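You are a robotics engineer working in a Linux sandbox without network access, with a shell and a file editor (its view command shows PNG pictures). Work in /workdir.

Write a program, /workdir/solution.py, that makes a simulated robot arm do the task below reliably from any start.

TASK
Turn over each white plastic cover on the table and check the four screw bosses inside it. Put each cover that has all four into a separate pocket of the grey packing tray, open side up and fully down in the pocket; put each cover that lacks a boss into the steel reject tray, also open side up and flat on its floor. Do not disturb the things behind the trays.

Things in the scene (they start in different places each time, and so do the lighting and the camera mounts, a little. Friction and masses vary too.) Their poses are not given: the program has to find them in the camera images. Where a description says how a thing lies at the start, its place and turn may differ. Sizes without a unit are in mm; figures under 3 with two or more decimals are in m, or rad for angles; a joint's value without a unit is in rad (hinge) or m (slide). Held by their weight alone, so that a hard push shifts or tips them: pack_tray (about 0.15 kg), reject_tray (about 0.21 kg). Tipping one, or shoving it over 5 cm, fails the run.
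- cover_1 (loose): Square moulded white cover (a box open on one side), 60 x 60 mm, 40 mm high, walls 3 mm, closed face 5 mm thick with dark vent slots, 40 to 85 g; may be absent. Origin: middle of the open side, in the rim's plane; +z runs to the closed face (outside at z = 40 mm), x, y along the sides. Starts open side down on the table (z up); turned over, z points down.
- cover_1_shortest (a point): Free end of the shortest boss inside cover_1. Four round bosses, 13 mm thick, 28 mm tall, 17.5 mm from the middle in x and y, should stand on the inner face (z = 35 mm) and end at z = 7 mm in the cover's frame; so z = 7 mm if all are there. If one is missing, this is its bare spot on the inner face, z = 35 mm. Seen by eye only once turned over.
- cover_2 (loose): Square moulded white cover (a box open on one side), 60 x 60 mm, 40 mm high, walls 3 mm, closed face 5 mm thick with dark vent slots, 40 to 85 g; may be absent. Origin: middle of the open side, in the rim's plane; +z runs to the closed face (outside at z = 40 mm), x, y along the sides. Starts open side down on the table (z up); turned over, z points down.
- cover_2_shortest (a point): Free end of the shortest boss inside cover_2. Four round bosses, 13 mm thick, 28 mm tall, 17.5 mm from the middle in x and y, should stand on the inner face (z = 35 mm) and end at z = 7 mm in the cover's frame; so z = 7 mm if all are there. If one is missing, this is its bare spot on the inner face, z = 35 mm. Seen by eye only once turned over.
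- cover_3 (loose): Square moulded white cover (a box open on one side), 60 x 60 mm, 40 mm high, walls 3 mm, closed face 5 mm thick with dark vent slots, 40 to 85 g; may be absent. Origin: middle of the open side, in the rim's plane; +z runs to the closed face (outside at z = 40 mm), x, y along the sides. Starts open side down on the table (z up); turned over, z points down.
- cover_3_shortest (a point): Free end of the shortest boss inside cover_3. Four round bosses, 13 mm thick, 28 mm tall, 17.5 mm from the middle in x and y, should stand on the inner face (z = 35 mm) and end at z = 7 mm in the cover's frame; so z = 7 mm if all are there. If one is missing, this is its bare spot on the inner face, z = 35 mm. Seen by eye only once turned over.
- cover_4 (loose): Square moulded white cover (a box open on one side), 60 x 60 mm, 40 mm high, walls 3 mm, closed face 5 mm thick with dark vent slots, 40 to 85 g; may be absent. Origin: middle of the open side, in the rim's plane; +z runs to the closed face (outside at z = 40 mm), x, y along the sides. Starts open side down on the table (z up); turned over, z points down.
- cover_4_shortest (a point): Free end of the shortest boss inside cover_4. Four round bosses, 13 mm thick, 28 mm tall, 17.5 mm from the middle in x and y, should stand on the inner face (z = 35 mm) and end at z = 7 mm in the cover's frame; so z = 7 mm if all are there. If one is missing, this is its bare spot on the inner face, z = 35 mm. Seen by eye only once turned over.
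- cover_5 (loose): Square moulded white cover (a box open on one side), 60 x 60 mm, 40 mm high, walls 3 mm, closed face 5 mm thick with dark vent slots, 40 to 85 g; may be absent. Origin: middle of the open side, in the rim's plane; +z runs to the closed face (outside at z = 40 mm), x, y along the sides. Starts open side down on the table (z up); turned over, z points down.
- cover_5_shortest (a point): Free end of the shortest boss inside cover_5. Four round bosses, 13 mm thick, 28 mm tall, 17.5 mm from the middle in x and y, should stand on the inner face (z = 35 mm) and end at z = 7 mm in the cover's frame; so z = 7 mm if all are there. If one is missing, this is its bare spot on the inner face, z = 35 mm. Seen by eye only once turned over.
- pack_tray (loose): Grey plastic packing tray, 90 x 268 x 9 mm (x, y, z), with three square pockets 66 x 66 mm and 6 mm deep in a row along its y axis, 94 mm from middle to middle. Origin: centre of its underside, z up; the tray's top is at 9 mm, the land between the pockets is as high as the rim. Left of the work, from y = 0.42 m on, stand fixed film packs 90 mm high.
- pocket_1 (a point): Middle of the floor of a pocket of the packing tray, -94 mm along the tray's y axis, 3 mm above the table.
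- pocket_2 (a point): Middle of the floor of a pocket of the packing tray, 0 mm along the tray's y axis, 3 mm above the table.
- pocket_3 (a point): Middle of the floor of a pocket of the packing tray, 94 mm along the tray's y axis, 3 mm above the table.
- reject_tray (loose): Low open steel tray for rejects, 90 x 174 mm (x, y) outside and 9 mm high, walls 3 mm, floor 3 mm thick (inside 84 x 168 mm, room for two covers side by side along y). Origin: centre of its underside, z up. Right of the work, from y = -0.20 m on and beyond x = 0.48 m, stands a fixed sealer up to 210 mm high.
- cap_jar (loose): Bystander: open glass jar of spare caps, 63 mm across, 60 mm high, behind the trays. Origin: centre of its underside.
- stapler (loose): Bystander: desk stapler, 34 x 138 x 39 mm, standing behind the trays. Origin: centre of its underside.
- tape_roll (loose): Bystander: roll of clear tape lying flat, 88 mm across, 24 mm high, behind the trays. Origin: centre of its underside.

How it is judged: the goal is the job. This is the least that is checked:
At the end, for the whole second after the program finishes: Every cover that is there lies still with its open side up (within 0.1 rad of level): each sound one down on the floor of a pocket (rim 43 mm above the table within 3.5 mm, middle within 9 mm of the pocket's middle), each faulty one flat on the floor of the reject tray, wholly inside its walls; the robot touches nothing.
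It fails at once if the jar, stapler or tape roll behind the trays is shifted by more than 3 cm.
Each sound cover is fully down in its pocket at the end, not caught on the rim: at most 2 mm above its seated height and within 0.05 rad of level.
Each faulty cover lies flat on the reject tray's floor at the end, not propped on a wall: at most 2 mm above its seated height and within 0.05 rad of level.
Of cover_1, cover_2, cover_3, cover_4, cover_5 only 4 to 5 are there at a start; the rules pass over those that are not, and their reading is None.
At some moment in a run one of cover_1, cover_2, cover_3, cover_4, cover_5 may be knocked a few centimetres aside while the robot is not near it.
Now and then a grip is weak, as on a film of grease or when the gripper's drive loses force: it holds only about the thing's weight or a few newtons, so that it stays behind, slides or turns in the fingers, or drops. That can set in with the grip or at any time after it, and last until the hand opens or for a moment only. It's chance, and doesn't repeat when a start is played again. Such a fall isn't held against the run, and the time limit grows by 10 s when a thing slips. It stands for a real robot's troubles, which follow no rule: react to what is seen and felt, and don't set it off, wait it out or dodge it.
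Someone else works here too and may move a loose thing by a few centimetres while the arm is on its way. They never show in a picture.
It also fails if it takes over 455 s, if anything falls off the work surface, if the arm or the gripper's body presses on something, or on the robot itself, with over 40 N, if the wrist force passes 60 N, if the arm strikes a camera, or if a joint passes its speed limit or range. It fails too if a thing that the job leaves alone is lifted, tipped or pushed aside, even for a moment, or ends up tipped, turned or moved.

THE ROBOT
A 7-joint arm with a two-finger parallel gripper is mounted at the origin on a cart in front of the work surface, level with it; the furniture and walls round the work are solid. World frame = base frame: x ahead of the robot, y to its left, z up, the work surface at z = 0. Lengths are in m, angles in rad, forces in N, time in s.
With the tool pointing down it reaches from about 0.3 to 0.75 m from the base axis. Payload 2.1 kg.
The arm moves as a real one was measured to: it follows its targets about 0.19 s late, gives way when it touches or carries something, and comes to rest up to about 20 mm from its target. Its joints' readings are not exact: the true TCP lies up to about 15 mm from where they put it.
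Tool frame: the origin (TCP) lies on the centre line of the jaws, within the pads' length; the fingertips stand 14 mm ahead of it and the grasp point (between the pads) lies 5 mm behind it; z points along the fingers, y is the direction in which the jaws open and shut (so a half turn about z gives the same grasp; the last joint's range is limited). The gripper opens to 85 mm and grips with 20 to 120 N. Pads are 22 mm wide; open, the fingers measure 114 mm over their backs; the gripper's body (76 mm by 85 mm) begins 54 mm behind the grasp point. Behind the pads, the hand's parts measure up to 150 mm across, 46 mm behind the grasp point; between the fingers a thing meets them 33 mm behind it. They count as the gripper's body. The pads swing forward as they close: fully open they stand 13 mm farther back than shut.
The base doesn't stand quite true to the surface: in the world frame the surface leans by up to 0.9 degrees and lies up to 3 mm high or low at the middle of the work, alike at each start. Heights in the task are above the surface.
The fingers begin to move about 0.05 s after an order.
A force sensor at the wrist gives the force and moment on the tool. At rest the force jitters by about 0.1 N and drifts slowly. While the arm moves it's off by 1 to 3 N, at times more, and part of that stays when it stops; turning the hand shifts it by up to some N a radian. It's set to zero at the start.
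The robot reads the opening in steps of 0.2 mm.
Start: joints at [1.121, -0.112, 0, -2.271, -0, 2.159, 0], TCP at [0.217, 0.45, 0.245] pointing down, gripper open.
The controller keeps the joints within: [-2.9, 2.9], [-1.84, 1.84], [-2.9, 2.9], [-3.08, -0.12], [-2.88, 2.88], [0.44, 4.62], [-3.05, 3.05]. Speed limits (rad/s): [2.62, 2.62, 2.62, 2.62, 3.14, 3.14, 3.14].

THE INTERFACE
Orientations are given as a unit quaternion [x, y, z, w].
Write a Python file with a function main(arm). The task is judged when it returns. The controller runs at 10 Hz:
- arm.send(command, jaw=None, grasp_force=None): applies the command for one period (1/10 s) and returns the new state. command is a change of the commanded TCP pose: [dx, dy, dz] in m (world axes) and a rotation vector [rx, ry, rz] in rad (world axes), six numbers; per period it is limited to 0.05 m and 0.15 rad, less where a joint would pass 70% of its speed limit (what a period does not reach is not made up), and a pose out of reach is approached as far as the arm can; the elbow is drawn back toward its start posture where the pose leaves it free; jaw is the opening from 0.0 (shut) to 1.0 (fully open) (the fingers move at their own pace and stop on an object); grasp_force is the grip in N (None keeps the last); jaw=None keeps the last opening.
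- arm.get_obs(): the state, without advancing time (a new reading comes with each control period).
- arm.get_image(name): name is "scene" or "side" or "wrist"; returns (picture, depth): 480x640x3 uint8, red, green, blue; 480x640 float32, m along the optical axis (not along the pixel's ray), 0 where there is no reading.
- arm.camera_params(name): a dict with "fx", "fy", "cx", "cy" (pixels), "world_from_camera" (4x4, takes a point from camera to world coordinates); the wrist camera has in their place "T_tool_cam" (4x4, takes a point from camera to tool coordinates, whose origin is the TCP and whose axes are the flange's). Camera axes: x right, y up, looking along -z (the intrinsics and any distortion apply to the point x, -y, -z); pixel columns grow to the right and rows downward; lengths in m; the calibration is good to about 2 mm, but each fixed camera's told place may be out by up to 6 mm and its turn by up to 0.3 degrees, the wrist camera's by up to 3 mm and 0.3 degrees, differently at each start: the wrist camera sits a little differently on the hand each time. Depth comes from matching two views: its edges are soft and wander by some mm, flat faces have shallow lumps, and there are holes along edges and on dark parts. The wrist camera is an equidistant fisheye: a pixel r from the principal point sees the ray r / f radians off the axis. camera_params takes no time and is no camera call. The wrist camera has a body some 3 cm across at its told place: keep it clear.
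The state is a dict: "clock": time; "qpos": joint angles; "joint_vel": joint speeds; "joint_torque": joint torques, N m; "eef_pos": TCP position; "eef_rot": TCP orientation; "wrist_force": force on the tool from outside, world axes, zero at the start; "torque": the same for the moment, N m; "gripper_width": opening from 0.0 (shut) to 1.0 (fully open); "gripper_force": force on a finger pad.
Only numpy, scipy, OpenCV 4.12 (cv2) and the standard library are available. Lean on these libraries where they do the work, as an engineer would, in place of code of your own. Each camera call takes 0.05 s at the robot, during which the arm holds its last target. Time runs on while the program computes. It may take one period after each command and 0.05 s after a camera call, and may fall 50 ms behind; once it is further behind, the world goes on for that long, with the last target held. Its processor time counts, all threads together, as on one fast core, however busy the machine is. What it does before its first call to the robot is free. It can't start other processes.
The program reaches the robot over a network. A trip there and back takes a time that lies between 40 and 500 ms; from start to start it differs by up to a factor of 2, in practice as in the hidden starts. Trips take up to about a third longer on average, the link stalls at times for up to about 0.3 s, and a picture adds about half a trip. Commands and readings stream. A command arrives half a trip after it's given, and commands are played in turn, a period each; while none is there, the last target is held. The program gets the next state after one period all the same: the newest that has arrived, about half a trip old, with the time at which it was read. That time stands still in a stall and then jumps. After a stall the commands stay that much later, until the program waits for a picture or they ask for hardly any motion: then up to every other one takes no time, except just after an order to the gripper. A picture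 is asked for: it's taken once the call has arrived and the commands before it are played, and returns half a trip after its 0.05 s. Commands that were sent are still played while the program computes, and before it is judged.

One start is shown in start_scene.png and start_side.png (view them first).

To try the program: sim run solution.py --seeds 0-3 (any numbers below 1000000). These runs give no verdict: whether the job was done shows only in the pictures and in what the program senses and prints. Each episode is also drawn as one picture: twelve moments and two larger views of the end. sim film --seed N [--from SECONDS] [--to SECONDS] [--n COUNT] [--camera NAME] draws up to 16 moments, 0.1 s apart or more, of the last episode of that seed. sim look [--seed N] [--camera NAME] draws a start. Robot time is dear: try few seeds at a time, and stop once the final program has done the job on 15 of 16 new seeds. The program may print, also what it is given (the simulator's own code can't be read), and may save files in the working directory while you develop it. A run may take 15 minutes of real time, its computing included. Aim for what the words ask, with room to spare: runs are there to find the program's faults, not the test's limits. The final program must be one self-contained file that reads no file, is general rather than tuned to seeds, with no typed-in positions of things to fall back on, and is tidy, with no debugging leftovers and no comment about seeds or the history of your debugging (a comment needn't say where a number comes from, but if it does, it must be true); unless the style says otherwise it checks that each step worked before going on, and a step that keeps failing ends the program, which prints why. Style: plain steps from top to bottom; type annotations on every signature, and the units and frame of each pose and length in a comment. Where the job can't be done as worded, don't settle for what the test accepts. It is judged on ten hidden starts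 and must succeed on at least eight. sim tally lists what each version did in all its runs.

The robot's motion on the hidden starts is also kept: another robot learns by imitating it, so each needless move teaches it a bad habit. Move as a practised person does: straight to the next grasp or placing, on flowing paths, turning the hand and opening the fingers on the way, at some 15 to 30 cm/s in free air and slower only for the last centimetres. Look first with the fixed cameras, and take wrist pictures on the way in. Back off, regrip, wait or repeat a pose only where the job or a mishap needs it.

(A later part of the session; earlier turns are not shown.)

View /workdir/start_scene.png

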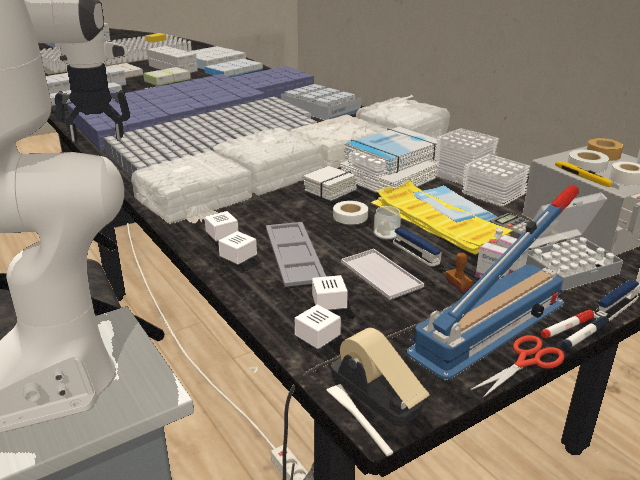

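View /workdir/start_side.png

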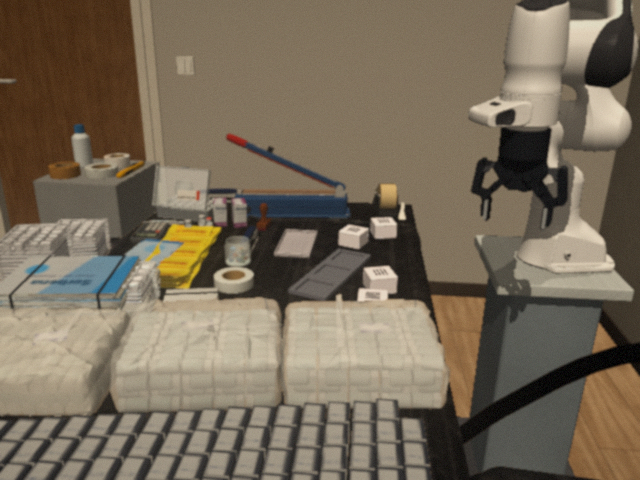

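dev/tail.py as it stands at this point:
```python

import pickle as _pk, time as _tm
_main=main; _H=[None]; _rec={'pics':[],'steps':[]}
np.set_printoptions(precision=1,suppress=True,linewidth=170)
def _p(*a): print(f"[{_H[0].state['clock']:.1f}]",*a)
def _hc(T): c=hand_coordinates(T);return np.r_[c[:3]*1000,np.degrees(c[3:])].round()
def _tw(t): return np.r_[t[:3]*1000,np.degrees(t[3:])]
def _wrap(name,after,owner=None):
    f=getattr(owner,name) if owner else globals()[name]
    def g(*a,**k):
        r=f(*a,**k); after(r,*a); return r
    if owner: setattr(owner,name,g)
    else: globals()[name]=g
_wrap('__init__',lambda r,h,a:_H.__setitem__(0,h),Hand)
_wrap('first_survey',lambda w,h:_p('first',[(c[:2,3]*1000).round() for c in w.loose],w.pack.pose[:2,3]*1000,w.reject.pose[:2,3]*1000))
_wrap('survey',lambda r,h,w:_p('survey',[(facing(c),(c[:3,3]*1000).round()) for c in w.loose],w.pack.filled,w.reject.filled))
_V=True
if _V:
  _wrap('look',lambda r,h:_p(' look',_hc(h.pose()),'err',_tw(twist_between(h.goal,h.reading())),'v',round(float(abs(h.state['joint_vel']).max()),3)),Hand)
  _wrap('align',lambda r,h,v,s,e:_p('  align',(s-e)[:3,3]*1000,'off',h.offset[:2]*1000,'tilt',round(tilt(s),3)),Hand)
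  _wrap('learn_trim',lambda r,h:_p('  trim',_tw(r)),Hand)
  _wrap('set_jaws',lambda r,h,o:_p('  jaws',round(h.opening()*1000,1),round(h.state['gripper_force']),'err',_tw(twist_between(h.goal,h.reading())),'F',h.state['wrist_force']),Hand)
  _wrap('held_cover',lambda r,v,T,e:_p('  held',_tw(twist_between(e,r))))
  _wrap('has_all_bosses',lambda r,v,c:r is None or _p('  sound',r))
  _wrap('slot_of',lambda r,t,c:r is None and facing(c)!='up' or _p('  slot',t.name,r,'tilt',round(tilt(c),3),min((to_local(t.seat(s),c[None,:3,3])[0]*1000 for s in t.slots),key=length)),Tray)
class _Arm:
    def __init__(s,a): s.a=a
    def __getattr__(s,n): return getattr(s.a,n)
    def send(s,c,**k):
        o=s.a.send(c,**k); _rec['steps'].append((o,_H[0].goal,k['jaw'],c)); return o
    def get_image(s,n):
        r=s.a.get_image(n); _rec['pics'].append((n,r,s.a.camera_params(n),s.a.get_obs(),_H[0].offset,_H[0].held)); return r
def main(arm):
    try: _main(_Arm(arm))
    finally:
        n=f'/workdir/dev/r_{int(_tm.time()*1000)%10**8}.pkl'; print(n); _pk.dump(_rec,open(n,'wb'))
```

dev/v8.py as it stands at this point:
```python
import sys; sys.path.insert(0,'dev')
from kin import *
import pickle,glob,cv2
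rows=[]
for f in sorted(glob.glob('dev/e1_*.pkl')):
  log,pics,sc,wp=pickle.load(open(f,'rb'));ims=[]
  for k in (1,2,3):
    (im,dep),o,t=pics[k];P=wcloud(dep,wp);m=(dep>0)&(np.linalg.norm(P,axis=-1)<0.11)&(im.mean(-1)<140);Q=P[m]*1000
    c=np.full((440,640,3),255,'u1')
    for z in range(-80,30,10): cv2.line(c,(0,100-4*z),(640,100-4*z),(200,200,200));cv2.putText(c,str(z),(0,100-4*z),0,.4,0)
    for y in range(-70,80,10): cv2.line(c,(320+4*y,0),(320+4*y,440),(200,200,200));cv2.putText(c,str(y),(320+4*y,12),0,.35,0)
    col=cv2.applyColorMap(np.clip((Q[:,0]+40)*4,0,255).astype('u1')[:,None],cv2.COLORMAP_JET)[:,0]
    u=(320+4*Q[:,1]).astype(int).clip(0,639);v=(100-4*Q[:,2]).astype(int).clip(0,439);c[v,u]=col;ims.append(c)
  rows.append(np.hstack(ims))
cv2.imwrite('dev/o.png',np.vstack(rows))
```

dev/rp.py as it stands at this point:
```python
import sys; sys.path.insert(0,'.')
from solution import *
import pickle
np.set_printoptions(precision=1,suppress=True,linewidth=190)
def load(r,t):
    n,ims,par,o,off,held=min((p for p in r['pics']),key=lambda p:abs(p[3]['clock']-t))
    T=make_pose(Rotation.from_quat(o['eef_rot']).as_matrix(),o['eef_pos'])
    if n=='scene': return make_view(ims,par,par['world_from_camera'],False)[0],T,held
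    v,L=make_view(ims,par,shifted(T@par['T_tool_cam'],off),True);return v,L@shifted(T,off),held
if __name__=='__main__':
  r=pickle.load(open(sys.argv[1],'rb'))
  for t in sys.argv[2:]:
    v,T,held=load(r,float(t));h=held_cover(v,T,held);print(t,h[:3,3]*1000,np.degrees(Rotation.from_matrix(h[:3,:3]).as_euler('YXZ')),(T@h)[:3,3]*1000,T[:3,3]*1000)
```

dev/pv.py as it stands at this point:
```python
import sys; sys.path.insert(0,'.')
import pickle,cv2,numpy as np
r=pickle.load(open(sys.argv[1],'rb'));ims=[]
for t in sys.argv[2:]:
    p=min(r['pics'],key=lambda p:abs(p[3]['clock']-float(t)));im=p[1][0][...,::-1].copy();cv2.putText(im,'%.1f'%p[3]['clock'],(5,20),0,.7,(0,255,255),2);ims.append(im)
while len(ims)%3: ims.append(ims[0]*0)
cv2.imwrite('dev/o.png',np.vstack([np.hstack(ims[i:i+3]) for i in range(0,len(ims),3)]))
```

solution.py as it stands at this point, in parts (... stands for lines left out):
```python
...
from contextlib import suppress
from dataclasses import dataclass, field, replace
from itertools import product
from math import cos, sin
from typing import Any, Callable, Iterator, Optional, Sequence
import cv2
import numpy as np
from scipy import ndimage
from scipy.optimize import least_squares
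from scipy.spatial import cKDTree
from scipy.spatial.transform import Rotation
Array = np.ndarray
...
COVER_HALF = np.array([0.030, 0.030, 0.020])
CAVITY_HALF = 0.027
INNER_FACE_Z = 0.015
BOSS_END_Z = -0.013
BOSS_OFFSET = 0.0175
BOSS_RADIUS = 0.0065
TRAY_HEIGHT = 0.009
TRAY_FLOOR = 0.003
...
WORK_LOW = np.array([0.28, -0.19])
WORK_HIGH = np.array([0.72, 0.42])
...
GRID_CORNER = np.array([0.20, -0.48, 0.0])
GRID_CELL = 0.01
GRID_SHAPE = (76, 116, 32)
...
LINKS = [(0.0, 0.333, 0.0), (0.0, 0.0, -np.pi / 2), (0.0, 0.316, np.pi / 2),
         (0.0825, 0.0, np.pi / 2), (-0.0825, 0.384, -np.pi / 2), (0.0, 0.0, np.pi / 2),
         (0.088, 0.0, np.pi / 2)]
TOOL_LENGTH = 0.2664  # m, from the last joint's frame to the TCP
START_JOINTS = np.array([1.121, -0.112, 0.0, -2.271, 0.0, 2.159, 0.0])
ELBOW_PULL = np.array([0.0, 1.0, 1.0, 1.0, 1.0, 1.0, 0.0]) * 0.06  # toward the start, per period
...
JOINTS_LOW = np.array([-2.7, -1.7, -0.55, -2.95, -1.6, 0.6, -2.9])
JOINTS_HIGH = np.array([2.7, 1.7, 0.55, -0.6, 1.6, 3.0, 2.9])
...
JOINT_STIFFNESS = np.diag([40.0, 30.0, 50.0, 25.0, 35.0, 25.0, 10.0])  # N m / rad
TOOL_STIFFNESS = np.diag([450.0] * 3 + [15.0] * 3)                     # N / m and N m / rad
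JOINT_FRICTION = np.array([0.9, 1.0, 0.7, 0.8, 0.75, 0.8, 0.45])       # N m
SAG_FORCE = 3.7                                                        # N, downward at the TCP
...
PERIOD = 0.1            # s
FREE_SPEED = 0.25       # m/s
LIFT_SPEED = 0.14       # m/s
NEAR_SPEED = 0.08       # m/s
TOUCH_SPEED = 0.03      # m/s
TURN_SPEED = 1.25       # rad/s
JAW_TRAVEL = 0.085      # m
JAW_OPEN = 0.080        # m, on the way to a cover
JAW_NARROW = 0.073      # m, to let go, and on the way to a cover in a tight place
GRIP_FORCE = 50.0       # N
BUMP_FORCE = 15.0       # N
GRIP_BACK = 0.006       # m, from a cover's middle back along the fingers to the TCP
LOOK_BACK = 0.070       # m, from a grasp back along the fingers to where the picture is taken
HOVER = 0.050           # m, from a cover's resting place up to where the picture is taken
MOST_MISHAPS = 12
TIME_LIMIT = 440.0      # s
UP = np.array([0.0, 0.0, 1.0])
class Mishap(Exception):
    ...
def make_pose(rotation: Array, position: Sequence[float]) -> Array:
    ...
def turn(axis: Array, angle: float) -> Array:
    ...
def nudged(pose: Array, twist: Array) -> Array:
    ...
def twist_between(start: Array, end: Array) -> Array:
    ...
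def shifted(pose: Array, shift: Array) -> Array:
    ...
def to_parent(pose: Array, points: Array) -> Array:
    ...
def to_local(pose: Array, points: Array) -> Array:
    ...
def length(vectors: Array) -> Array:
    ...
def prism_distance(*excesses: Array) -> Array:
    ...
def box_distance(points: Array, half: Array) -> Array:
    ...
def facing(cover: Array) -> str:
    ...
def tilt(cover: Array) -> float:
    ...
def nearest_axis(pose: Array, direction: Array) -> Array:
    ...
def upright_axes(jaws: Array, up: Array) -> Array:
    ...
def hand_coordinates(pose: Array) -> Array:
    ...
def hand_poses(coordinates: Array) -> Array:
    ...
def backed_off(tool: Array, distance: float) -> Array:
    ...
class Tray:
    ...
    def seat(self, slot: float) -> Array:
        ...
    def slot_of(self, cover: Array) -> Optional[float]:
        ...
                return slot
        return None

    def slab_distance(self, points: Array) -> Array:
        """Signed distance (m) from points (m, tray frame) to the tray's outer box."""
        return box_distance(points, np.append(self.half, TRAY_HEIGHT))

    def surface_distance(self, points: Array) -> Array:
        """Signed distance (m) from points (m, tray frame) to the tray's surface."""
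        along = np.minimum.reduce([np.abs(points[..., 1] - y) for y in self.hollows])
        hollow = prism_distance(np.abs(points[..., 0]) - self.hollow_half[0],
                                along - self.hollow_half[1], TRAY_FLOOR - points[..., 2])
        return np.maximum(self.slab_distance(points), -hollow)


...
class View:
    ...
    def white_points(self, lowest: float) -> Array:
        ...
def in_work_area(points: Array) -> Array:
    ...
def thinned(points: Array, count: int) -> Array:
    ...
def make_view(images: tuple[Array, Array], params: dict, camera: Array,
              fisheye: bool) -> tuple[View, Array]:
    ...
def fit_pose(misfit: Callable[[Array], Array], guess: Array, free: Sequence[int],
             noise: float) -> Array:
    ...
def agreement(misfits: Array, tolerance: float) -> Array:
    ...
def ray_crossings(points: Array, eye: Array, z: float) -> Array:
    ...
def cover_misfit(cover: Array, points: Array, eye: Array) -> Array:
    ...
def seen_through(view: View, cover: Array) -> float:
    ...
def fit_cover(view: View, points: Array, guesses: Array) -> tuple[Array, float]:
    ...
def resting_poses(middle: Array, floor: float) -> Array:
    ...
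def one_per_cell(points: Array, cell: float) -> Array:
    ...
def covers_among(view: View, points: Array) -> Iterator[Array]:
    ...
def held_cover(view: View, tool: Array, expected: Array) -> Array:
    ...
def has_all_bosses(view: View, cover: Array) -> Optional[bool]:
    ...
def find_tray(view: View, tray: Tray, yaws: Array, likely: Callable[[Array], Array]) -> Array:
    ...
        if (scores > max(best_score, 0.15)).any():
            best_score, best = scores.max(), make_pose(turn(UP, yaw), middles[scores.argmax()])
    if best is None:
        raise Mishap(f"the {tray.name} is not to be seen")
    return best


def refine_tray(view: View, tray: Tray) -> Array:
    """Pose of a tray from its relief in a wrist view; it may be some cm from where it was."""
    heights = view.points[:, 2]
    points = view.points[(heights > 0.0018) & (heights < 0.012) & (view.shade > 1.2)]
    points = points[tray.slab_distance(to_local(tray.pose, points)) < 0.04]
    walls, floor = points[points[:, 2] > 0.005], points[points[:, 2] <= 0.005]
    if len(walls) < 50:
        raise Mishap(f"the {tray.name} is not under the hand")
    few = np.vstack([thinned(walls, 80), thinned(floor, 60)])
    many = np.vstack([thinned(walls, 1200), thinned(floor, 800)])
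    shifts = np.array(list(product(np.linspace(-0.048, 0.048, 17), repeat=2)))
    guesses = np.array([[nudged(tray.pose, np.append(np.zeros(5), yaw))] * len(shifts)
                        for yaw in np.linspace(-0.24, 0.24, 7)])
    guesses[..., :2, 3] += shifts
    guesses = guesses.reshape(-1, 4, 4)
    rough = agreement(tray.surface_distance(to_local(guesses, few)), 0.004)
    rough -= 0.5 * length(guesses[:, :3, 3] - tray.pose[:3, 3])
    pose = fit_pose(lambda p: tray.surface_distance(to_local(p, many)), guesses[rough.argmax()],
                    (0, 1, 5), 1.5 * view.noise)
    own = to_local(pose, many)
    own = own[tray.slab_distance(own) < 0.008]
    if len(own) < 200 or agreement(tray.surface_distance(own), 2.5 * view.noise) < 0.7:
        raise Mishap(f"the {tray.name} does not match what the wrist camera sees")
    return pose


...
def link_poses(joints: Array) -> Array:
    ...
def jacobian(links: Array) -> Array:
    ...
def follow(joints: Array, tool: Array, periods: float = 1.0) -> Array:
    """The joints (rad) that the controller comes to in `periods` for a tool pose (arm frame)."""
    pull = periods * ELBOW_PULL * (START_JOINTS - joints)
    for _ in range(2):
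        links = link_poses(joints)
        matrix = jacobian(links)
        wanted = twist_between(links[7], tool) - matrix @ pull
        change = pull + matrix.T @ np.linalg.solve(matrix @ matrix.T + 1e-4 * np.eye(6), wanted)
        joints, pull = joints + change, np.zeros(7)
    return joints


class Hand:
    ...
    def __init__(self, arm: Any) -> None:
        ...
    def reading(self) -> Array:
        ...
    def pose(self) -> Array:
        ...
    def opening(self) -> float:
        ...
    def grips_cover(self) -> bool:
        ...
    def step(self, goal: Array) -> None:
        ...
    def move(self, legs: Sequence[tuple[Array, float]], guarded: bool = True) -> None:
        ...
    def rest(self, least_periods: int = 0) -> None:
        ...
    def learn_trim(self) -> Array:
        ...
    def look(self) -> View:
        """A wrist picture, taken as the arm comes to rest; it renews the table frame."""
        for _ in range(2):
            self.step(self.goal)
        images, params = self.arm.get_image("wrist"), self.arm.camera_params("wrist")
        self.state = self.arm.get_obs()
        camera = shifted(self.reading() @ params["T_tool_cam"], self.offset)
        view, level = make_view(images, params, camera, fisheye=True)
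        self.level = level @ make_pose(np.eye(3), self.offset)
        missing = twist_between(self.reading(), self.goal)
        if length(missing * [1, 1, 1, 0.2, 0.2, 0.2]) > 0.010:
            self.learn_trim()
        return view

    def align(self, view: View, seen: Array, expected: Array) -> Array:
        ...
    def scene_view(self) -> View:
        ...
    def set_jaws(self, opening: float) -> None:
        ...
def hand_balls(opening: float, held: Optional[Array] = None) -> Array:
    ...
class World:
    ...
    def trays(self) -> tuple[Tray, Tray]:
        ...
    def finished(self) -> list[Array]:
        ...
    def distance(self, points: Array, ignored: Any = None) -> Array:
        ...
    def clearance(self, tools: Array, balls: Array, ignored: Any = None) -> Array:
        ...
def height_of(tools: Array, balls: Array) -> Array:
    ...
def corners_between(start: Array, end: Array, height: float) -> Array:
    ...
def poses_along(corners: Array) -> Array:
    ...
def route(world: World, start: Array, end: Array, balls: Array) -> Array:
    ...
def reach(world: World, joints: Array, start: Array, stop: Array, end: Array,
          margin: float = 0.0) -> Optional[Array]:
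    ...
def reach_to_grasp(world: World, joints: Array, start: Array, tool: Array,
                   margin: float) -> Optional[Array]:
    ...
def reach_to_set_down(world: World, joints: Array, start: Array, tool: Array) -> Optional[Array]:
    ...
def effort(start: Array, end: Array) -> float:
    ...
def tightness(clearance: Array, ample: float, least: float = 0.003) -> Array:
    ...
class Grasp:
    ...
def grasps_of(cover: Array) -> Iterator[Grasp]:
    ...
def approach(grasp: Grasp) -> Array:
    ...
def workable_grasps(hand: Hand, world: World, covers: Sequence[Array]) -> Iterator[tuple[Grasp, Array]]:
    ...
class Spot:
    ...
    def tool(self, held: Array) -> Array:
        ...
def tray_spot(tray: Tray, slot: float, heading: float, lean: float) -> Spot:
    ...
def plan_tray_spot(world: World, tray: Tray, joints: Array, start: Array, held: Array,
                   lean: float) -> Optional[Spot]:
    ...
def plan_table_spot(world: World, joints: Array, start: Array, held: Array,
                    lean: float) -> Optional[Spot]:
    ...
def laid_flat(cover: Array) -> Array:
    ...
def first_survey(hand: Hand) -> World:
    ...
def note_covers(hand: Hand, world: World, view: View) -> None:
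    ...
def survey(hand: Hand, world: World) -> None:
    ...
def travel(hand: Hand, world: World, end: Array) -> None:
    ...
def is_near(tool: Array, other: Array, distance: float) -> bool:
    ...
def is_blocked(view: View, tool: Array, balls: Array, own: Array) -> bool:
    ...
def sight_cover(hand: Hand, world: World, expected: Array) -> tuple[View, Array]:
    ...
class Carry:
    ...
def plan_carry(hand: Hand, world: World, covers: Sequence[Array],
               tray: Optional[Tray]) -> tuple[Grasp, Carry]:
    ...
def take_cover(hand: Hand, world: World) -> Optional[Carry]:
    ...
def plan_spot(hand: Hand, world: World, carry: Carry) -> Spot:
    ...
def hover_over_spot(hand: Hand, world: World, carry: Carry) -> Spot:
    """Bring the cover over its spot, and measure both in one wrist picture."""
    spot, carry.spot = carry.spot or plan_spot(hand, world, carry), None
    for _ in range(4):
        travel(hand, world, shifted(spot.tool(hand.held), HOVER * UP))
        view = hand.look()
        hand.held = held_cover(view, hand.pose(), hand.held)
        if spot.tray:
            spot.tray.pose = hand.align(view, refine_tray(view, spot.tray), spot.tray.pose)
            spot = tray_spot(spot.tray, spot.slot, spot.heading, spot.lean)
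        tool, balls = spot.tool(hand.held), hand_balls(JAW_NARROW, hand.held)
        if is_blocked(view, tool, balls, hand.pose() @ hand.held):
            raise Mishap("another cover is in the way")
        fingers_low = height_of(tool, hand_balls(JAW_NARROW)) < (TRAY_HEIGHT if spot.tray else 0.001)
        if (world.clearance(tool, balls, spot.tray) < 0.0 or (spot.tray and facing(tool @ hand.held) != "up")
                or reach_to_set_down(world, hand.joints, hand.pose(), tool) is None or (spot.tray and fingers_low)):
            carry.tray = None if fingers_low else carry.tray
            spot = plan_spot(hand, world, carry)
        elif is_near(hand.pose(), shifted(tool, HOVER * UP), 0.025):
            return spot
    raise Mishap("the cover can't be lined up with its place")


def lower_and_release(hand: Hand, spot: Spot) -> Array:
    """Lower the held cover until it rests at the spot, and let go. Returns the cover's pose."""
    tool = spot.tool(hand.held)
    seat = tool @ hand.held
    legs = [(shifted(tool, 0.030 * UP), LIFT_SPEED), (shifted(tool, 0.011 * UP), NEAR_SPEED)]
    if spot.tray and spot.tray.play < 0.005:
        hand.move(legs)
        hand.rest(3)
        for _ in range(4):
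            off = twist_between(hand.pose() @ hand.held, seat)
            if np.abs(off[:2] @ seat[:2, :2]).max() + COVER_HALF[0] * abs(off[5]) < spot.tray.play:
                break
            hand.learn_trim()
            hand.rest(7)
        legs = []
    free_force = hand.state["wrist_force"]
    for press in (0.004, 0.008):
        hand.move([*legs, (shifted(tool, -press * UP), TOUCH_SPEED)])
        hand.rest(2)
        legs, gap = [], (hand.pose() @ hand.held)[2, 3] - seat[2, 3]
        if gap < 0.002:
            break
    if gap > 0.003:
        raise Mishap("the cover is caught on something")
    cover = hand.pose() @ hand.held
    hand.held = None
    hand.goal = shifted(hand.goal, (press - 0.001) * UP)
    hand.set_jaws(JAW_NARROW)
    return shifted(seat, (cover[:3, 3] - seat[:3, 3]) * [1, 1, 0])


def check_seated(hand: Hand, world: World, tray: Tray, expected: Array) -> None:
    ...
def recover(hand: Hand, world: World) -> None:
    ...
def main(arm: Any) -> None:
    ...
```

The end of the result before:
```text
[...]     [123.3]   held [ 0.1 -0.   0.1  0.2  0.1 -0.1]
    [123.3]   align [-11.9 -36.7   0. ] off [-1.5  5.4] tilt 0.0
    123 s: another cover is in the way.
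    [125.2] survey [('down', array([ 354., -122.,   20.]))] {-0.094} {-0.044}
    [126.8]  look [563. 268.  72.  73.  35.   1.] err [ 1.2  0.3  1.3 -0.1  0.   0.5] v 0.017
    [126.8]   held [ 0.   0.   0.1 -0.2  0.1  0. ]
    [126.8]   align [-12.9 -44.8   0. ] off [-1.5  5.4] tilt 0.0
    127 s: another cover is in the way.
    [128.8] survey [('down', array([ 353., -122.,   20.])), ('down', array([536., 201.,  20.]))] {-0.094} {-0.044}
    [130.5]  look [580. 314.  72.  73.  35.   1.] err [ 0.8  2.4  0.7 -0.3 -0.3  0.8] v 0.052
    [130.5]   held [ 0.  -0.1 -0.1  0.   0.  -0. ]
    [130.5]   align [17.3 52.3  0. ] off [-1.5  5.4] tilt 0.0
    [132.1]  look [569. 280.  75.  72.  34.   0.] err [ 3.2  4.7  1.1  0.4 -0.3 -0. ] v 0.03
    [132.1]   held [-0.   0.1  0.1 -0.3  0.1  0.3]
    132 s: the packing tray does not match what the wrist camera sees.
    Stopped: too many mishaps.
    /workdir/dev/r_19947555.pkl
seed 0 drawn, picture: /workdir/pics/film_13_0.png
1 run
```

```bash
cd /workdir; python3 - <<'E'
import pickle,glob
f=glob.glob('dev/r_*.pkl')[0]
u=pickle._Unpickler(open(f,'rb'))
try: u.load()
except Exception as e: print(type(e))
pics=[v for v in u.memo.values() if isinstance(v,tuple) and len(v)==6 and isinstance(v[0],str)]
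print(len(pics));pickle.dump({'pics':pics},open('dev/old.pkl','wb'))
exec(open('dev/ed.py').read())
between("def refine_tray(","    shifts = np.array(list(product(np.linspace(-0.048",'''def refine_tray(view: View, tray: Tray) -> Array:
    """Pose of a tray from its relief in a wrist view; it may be some cm from where it was."""
    heights = view.points[:, 2]
    points = view.points[(heights > 0.0018) & (heights < 0.0115) & (view.shade > 1.2)]
    points = one_per_cell(points[tray.slab_distance(to_local(tray.pose, points)) < 0.05], 0.001)
    # What lies in or right beside a cover on the table or in a tray tells nothing of the tray.
    rims = view.white_points(0.025)
    rims = thinned(rims[rims[:, 2] < 0.047], 600)
    points = points[cKDTree(rims[:, :2]).query(points[:, :2], distance_upper_bound=0.005)[0] > 0.005]
    walls, floor = points[points[:, 2] > 0.005], points[points[:, 2] <= 0.005]
    if len(walls) < 50:
        raise Mishap(f"the {tray.name} is not under the hand")
    few = np.vstack([thinned(walls, 100), thinned(floor, 60)])
    many = np.vstack([thinned(walls, 1500), thinned(floor, 900)])
''')
between("    pose = fit_pose(lambda p: tray.surface_distance","        raise Mishap(f\"the {tray.name} does not",'''    pose = guesses[rough.argmax()]
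    for _ in range(2):
        local = to_local(pose, many)
        own = many[(tray.slab_distance(local) < 0.008) & (tray.covers_distance(local) > 0.003)]
        if len(own) > 200:
            pose = fit_pose(lambda p: tray.surface_distance(to_local(p, own)), pose, (0, 1, 5),
                            1.5 * view.noise)
    if len(own) <= 200 or agreement(tray.surface_distance(to_local(pose, own)), 2.5 * view.noise) < 0.8:
''')
rep('''    rough = agreement(tray.surface_distance(to_local(guesses, few)), 0.004)
''','''    local = to_local(guesses, few)
    rough = agreement(np.minimum(tray.surface_distance(local), tray.covers_distance(local)), 0.003)
''')
rep('''    def surface_distance(''','''    def covers_distance(self, points: Array) -> Array:
        """Signed distance (m) from points (m, tray frame) to the closed faces of its covers."""
        half = np.append(COVER_HALF[:2], TRAY_FLOOR + COVER_HALF[2] - INNER_FACE_Z)
        distances = [box_distance(points - [0.0, slot, 0.0], half) for slot in self.filled]
        return np.minimum.reduce([np.ones(points.shape[:-1]), *distances])

    def surface_distance(''')
rep("        for _ in range(2):\n            self.step(self.goal)\n        images","        for _ in range(4):\n            self.step(self.goal)\n        images")
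save()
t=open('dev/tail.py').read()
t=t.replace("n=f'/workdir/dev/r_{int(_tm.time()*1000)%10**8}.pkl'; print(n); _pk.dump(_rec,open(n,'wb'))","""n=f'/workdir/dev/r_{int(_tm.time()*1000)%10**8}'; print(n); _pk.dump(_rec['steps'],open(n+'.s','wb'))
        for i in range(0,len(_rec['pics']),10): _pk.dump(_rec['pics'][i:i+10],open(n+'.p%03d'%i,'wb'))""")
open('dev/tail.py','w').write(t)
open('dev/ld.py','w').write('''import pickle,glob
def LD(n):
    if n.endswith('.pkl'): return pickle.load(open(n,'rb'))
    return {'steps':pickle.load(open(n+'.s','rb')),'pics':sum((pickle.load(open(f,'rb')) for f in sorted(glob.glob(n+'.p*'))),[])}
''')
E
sed -i "s/pickle.load(open(sys.argv\[1\],'rb'))/__import__('ld').LD(sys.argv[1])/" dev/{steps,pv,rp,cs,n1}.py; rm dev/r_*.pkl
cat > dev/tr.py <<'E'
exec(open('dev/rp.py').read().split("if __name__")[0])
import time
r=__import__('ld').LD('dev/old.pkl')
for t,fill in ((23.7,()),(30.1,(-.094,)),(80.9,(-.094,)),(84.8,(-.094,)),(88.7,(-.094,)),(92.8,(-.094,)),(94.3,(-.094,))):
  v,T,held=load(r,t);out=[]
  for k in range(6):
    rng=np.random.default_rng(k);tr=Tray("p", np.array([0.045, 0.134]), np.array([0.033, 0.033]),(-0.094, 0.0, 0.094),(-0.094, 0.0, 0.094),0,make_pose(turn(UP,np.radians(-18+rng.uniform(-8,8))),[.558+rng.uniform(-.03,.03),.268+rng.uniform(-.03,.03),0]),set(fill))
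    t0=time.time()
    try: P=refine_tray(v,tr);out.append(np.r_[P[:2,3]*1000,np.degrees(np.arctan2(P[1,0],P[0,0]))])
    except Mishap: out.append(None)
  print(t,*out,round(time.time()-t0,2))
E
OMP_NUM_THREADS=1 python3 dev/tr.py; python3 dev/pv.py dev/old.pkl 23.7 30.1 80.9
```

View /workdir/dev/o.png

```text
<class 'EOFError'>
31
23.7 [565.3 258.7 -18. ] None [565.3 258.8 -18. ] [565.3 258.7 -18. ] [565.2 258.7 -17.9] None 0.07
30.1 [555.2 266.6 -18.7] [554.  264.4 -18.4] [553.2 264.2 -18. ] [554.6 264.9 -18.6] [555.1 266.7 -18.6] [555.  267.1 -18.5] 0.08
80.9 None [557.7 254.6 -18.8] [560.7 263.6 -18.8] [560.9 264.2 -18.8] None [561.1 264.8 -18.8] 0.07
84.8 [555.4 253.1 -18.5] [555.4 253.5 -18.5] [559.5 265.2 -18.5] [558.5 262.4 -18.5] None [559.3 264.7 -18.5] 0.06
88.7 None [559.3 268.2 -18.5] [559.3 268.1 -18.4] [559.3 268.1 -18.4] None [559.2 268.3 -18.4] 0.06
92.8 [560.7 268.9 -18.6] [560.7 269.2 -18.5] [560.8 269.  -18.5] [560.8 269.  -18.6] [560.7 269.  -18.6] [560.7 269.2 -18.5] 0.07
94.3 None [557.1 264.7 -18.5] [556.9 263.7 -18.4] [556.9 264.  -18.4] None [556.8 264.  -18.3] 0.06
```

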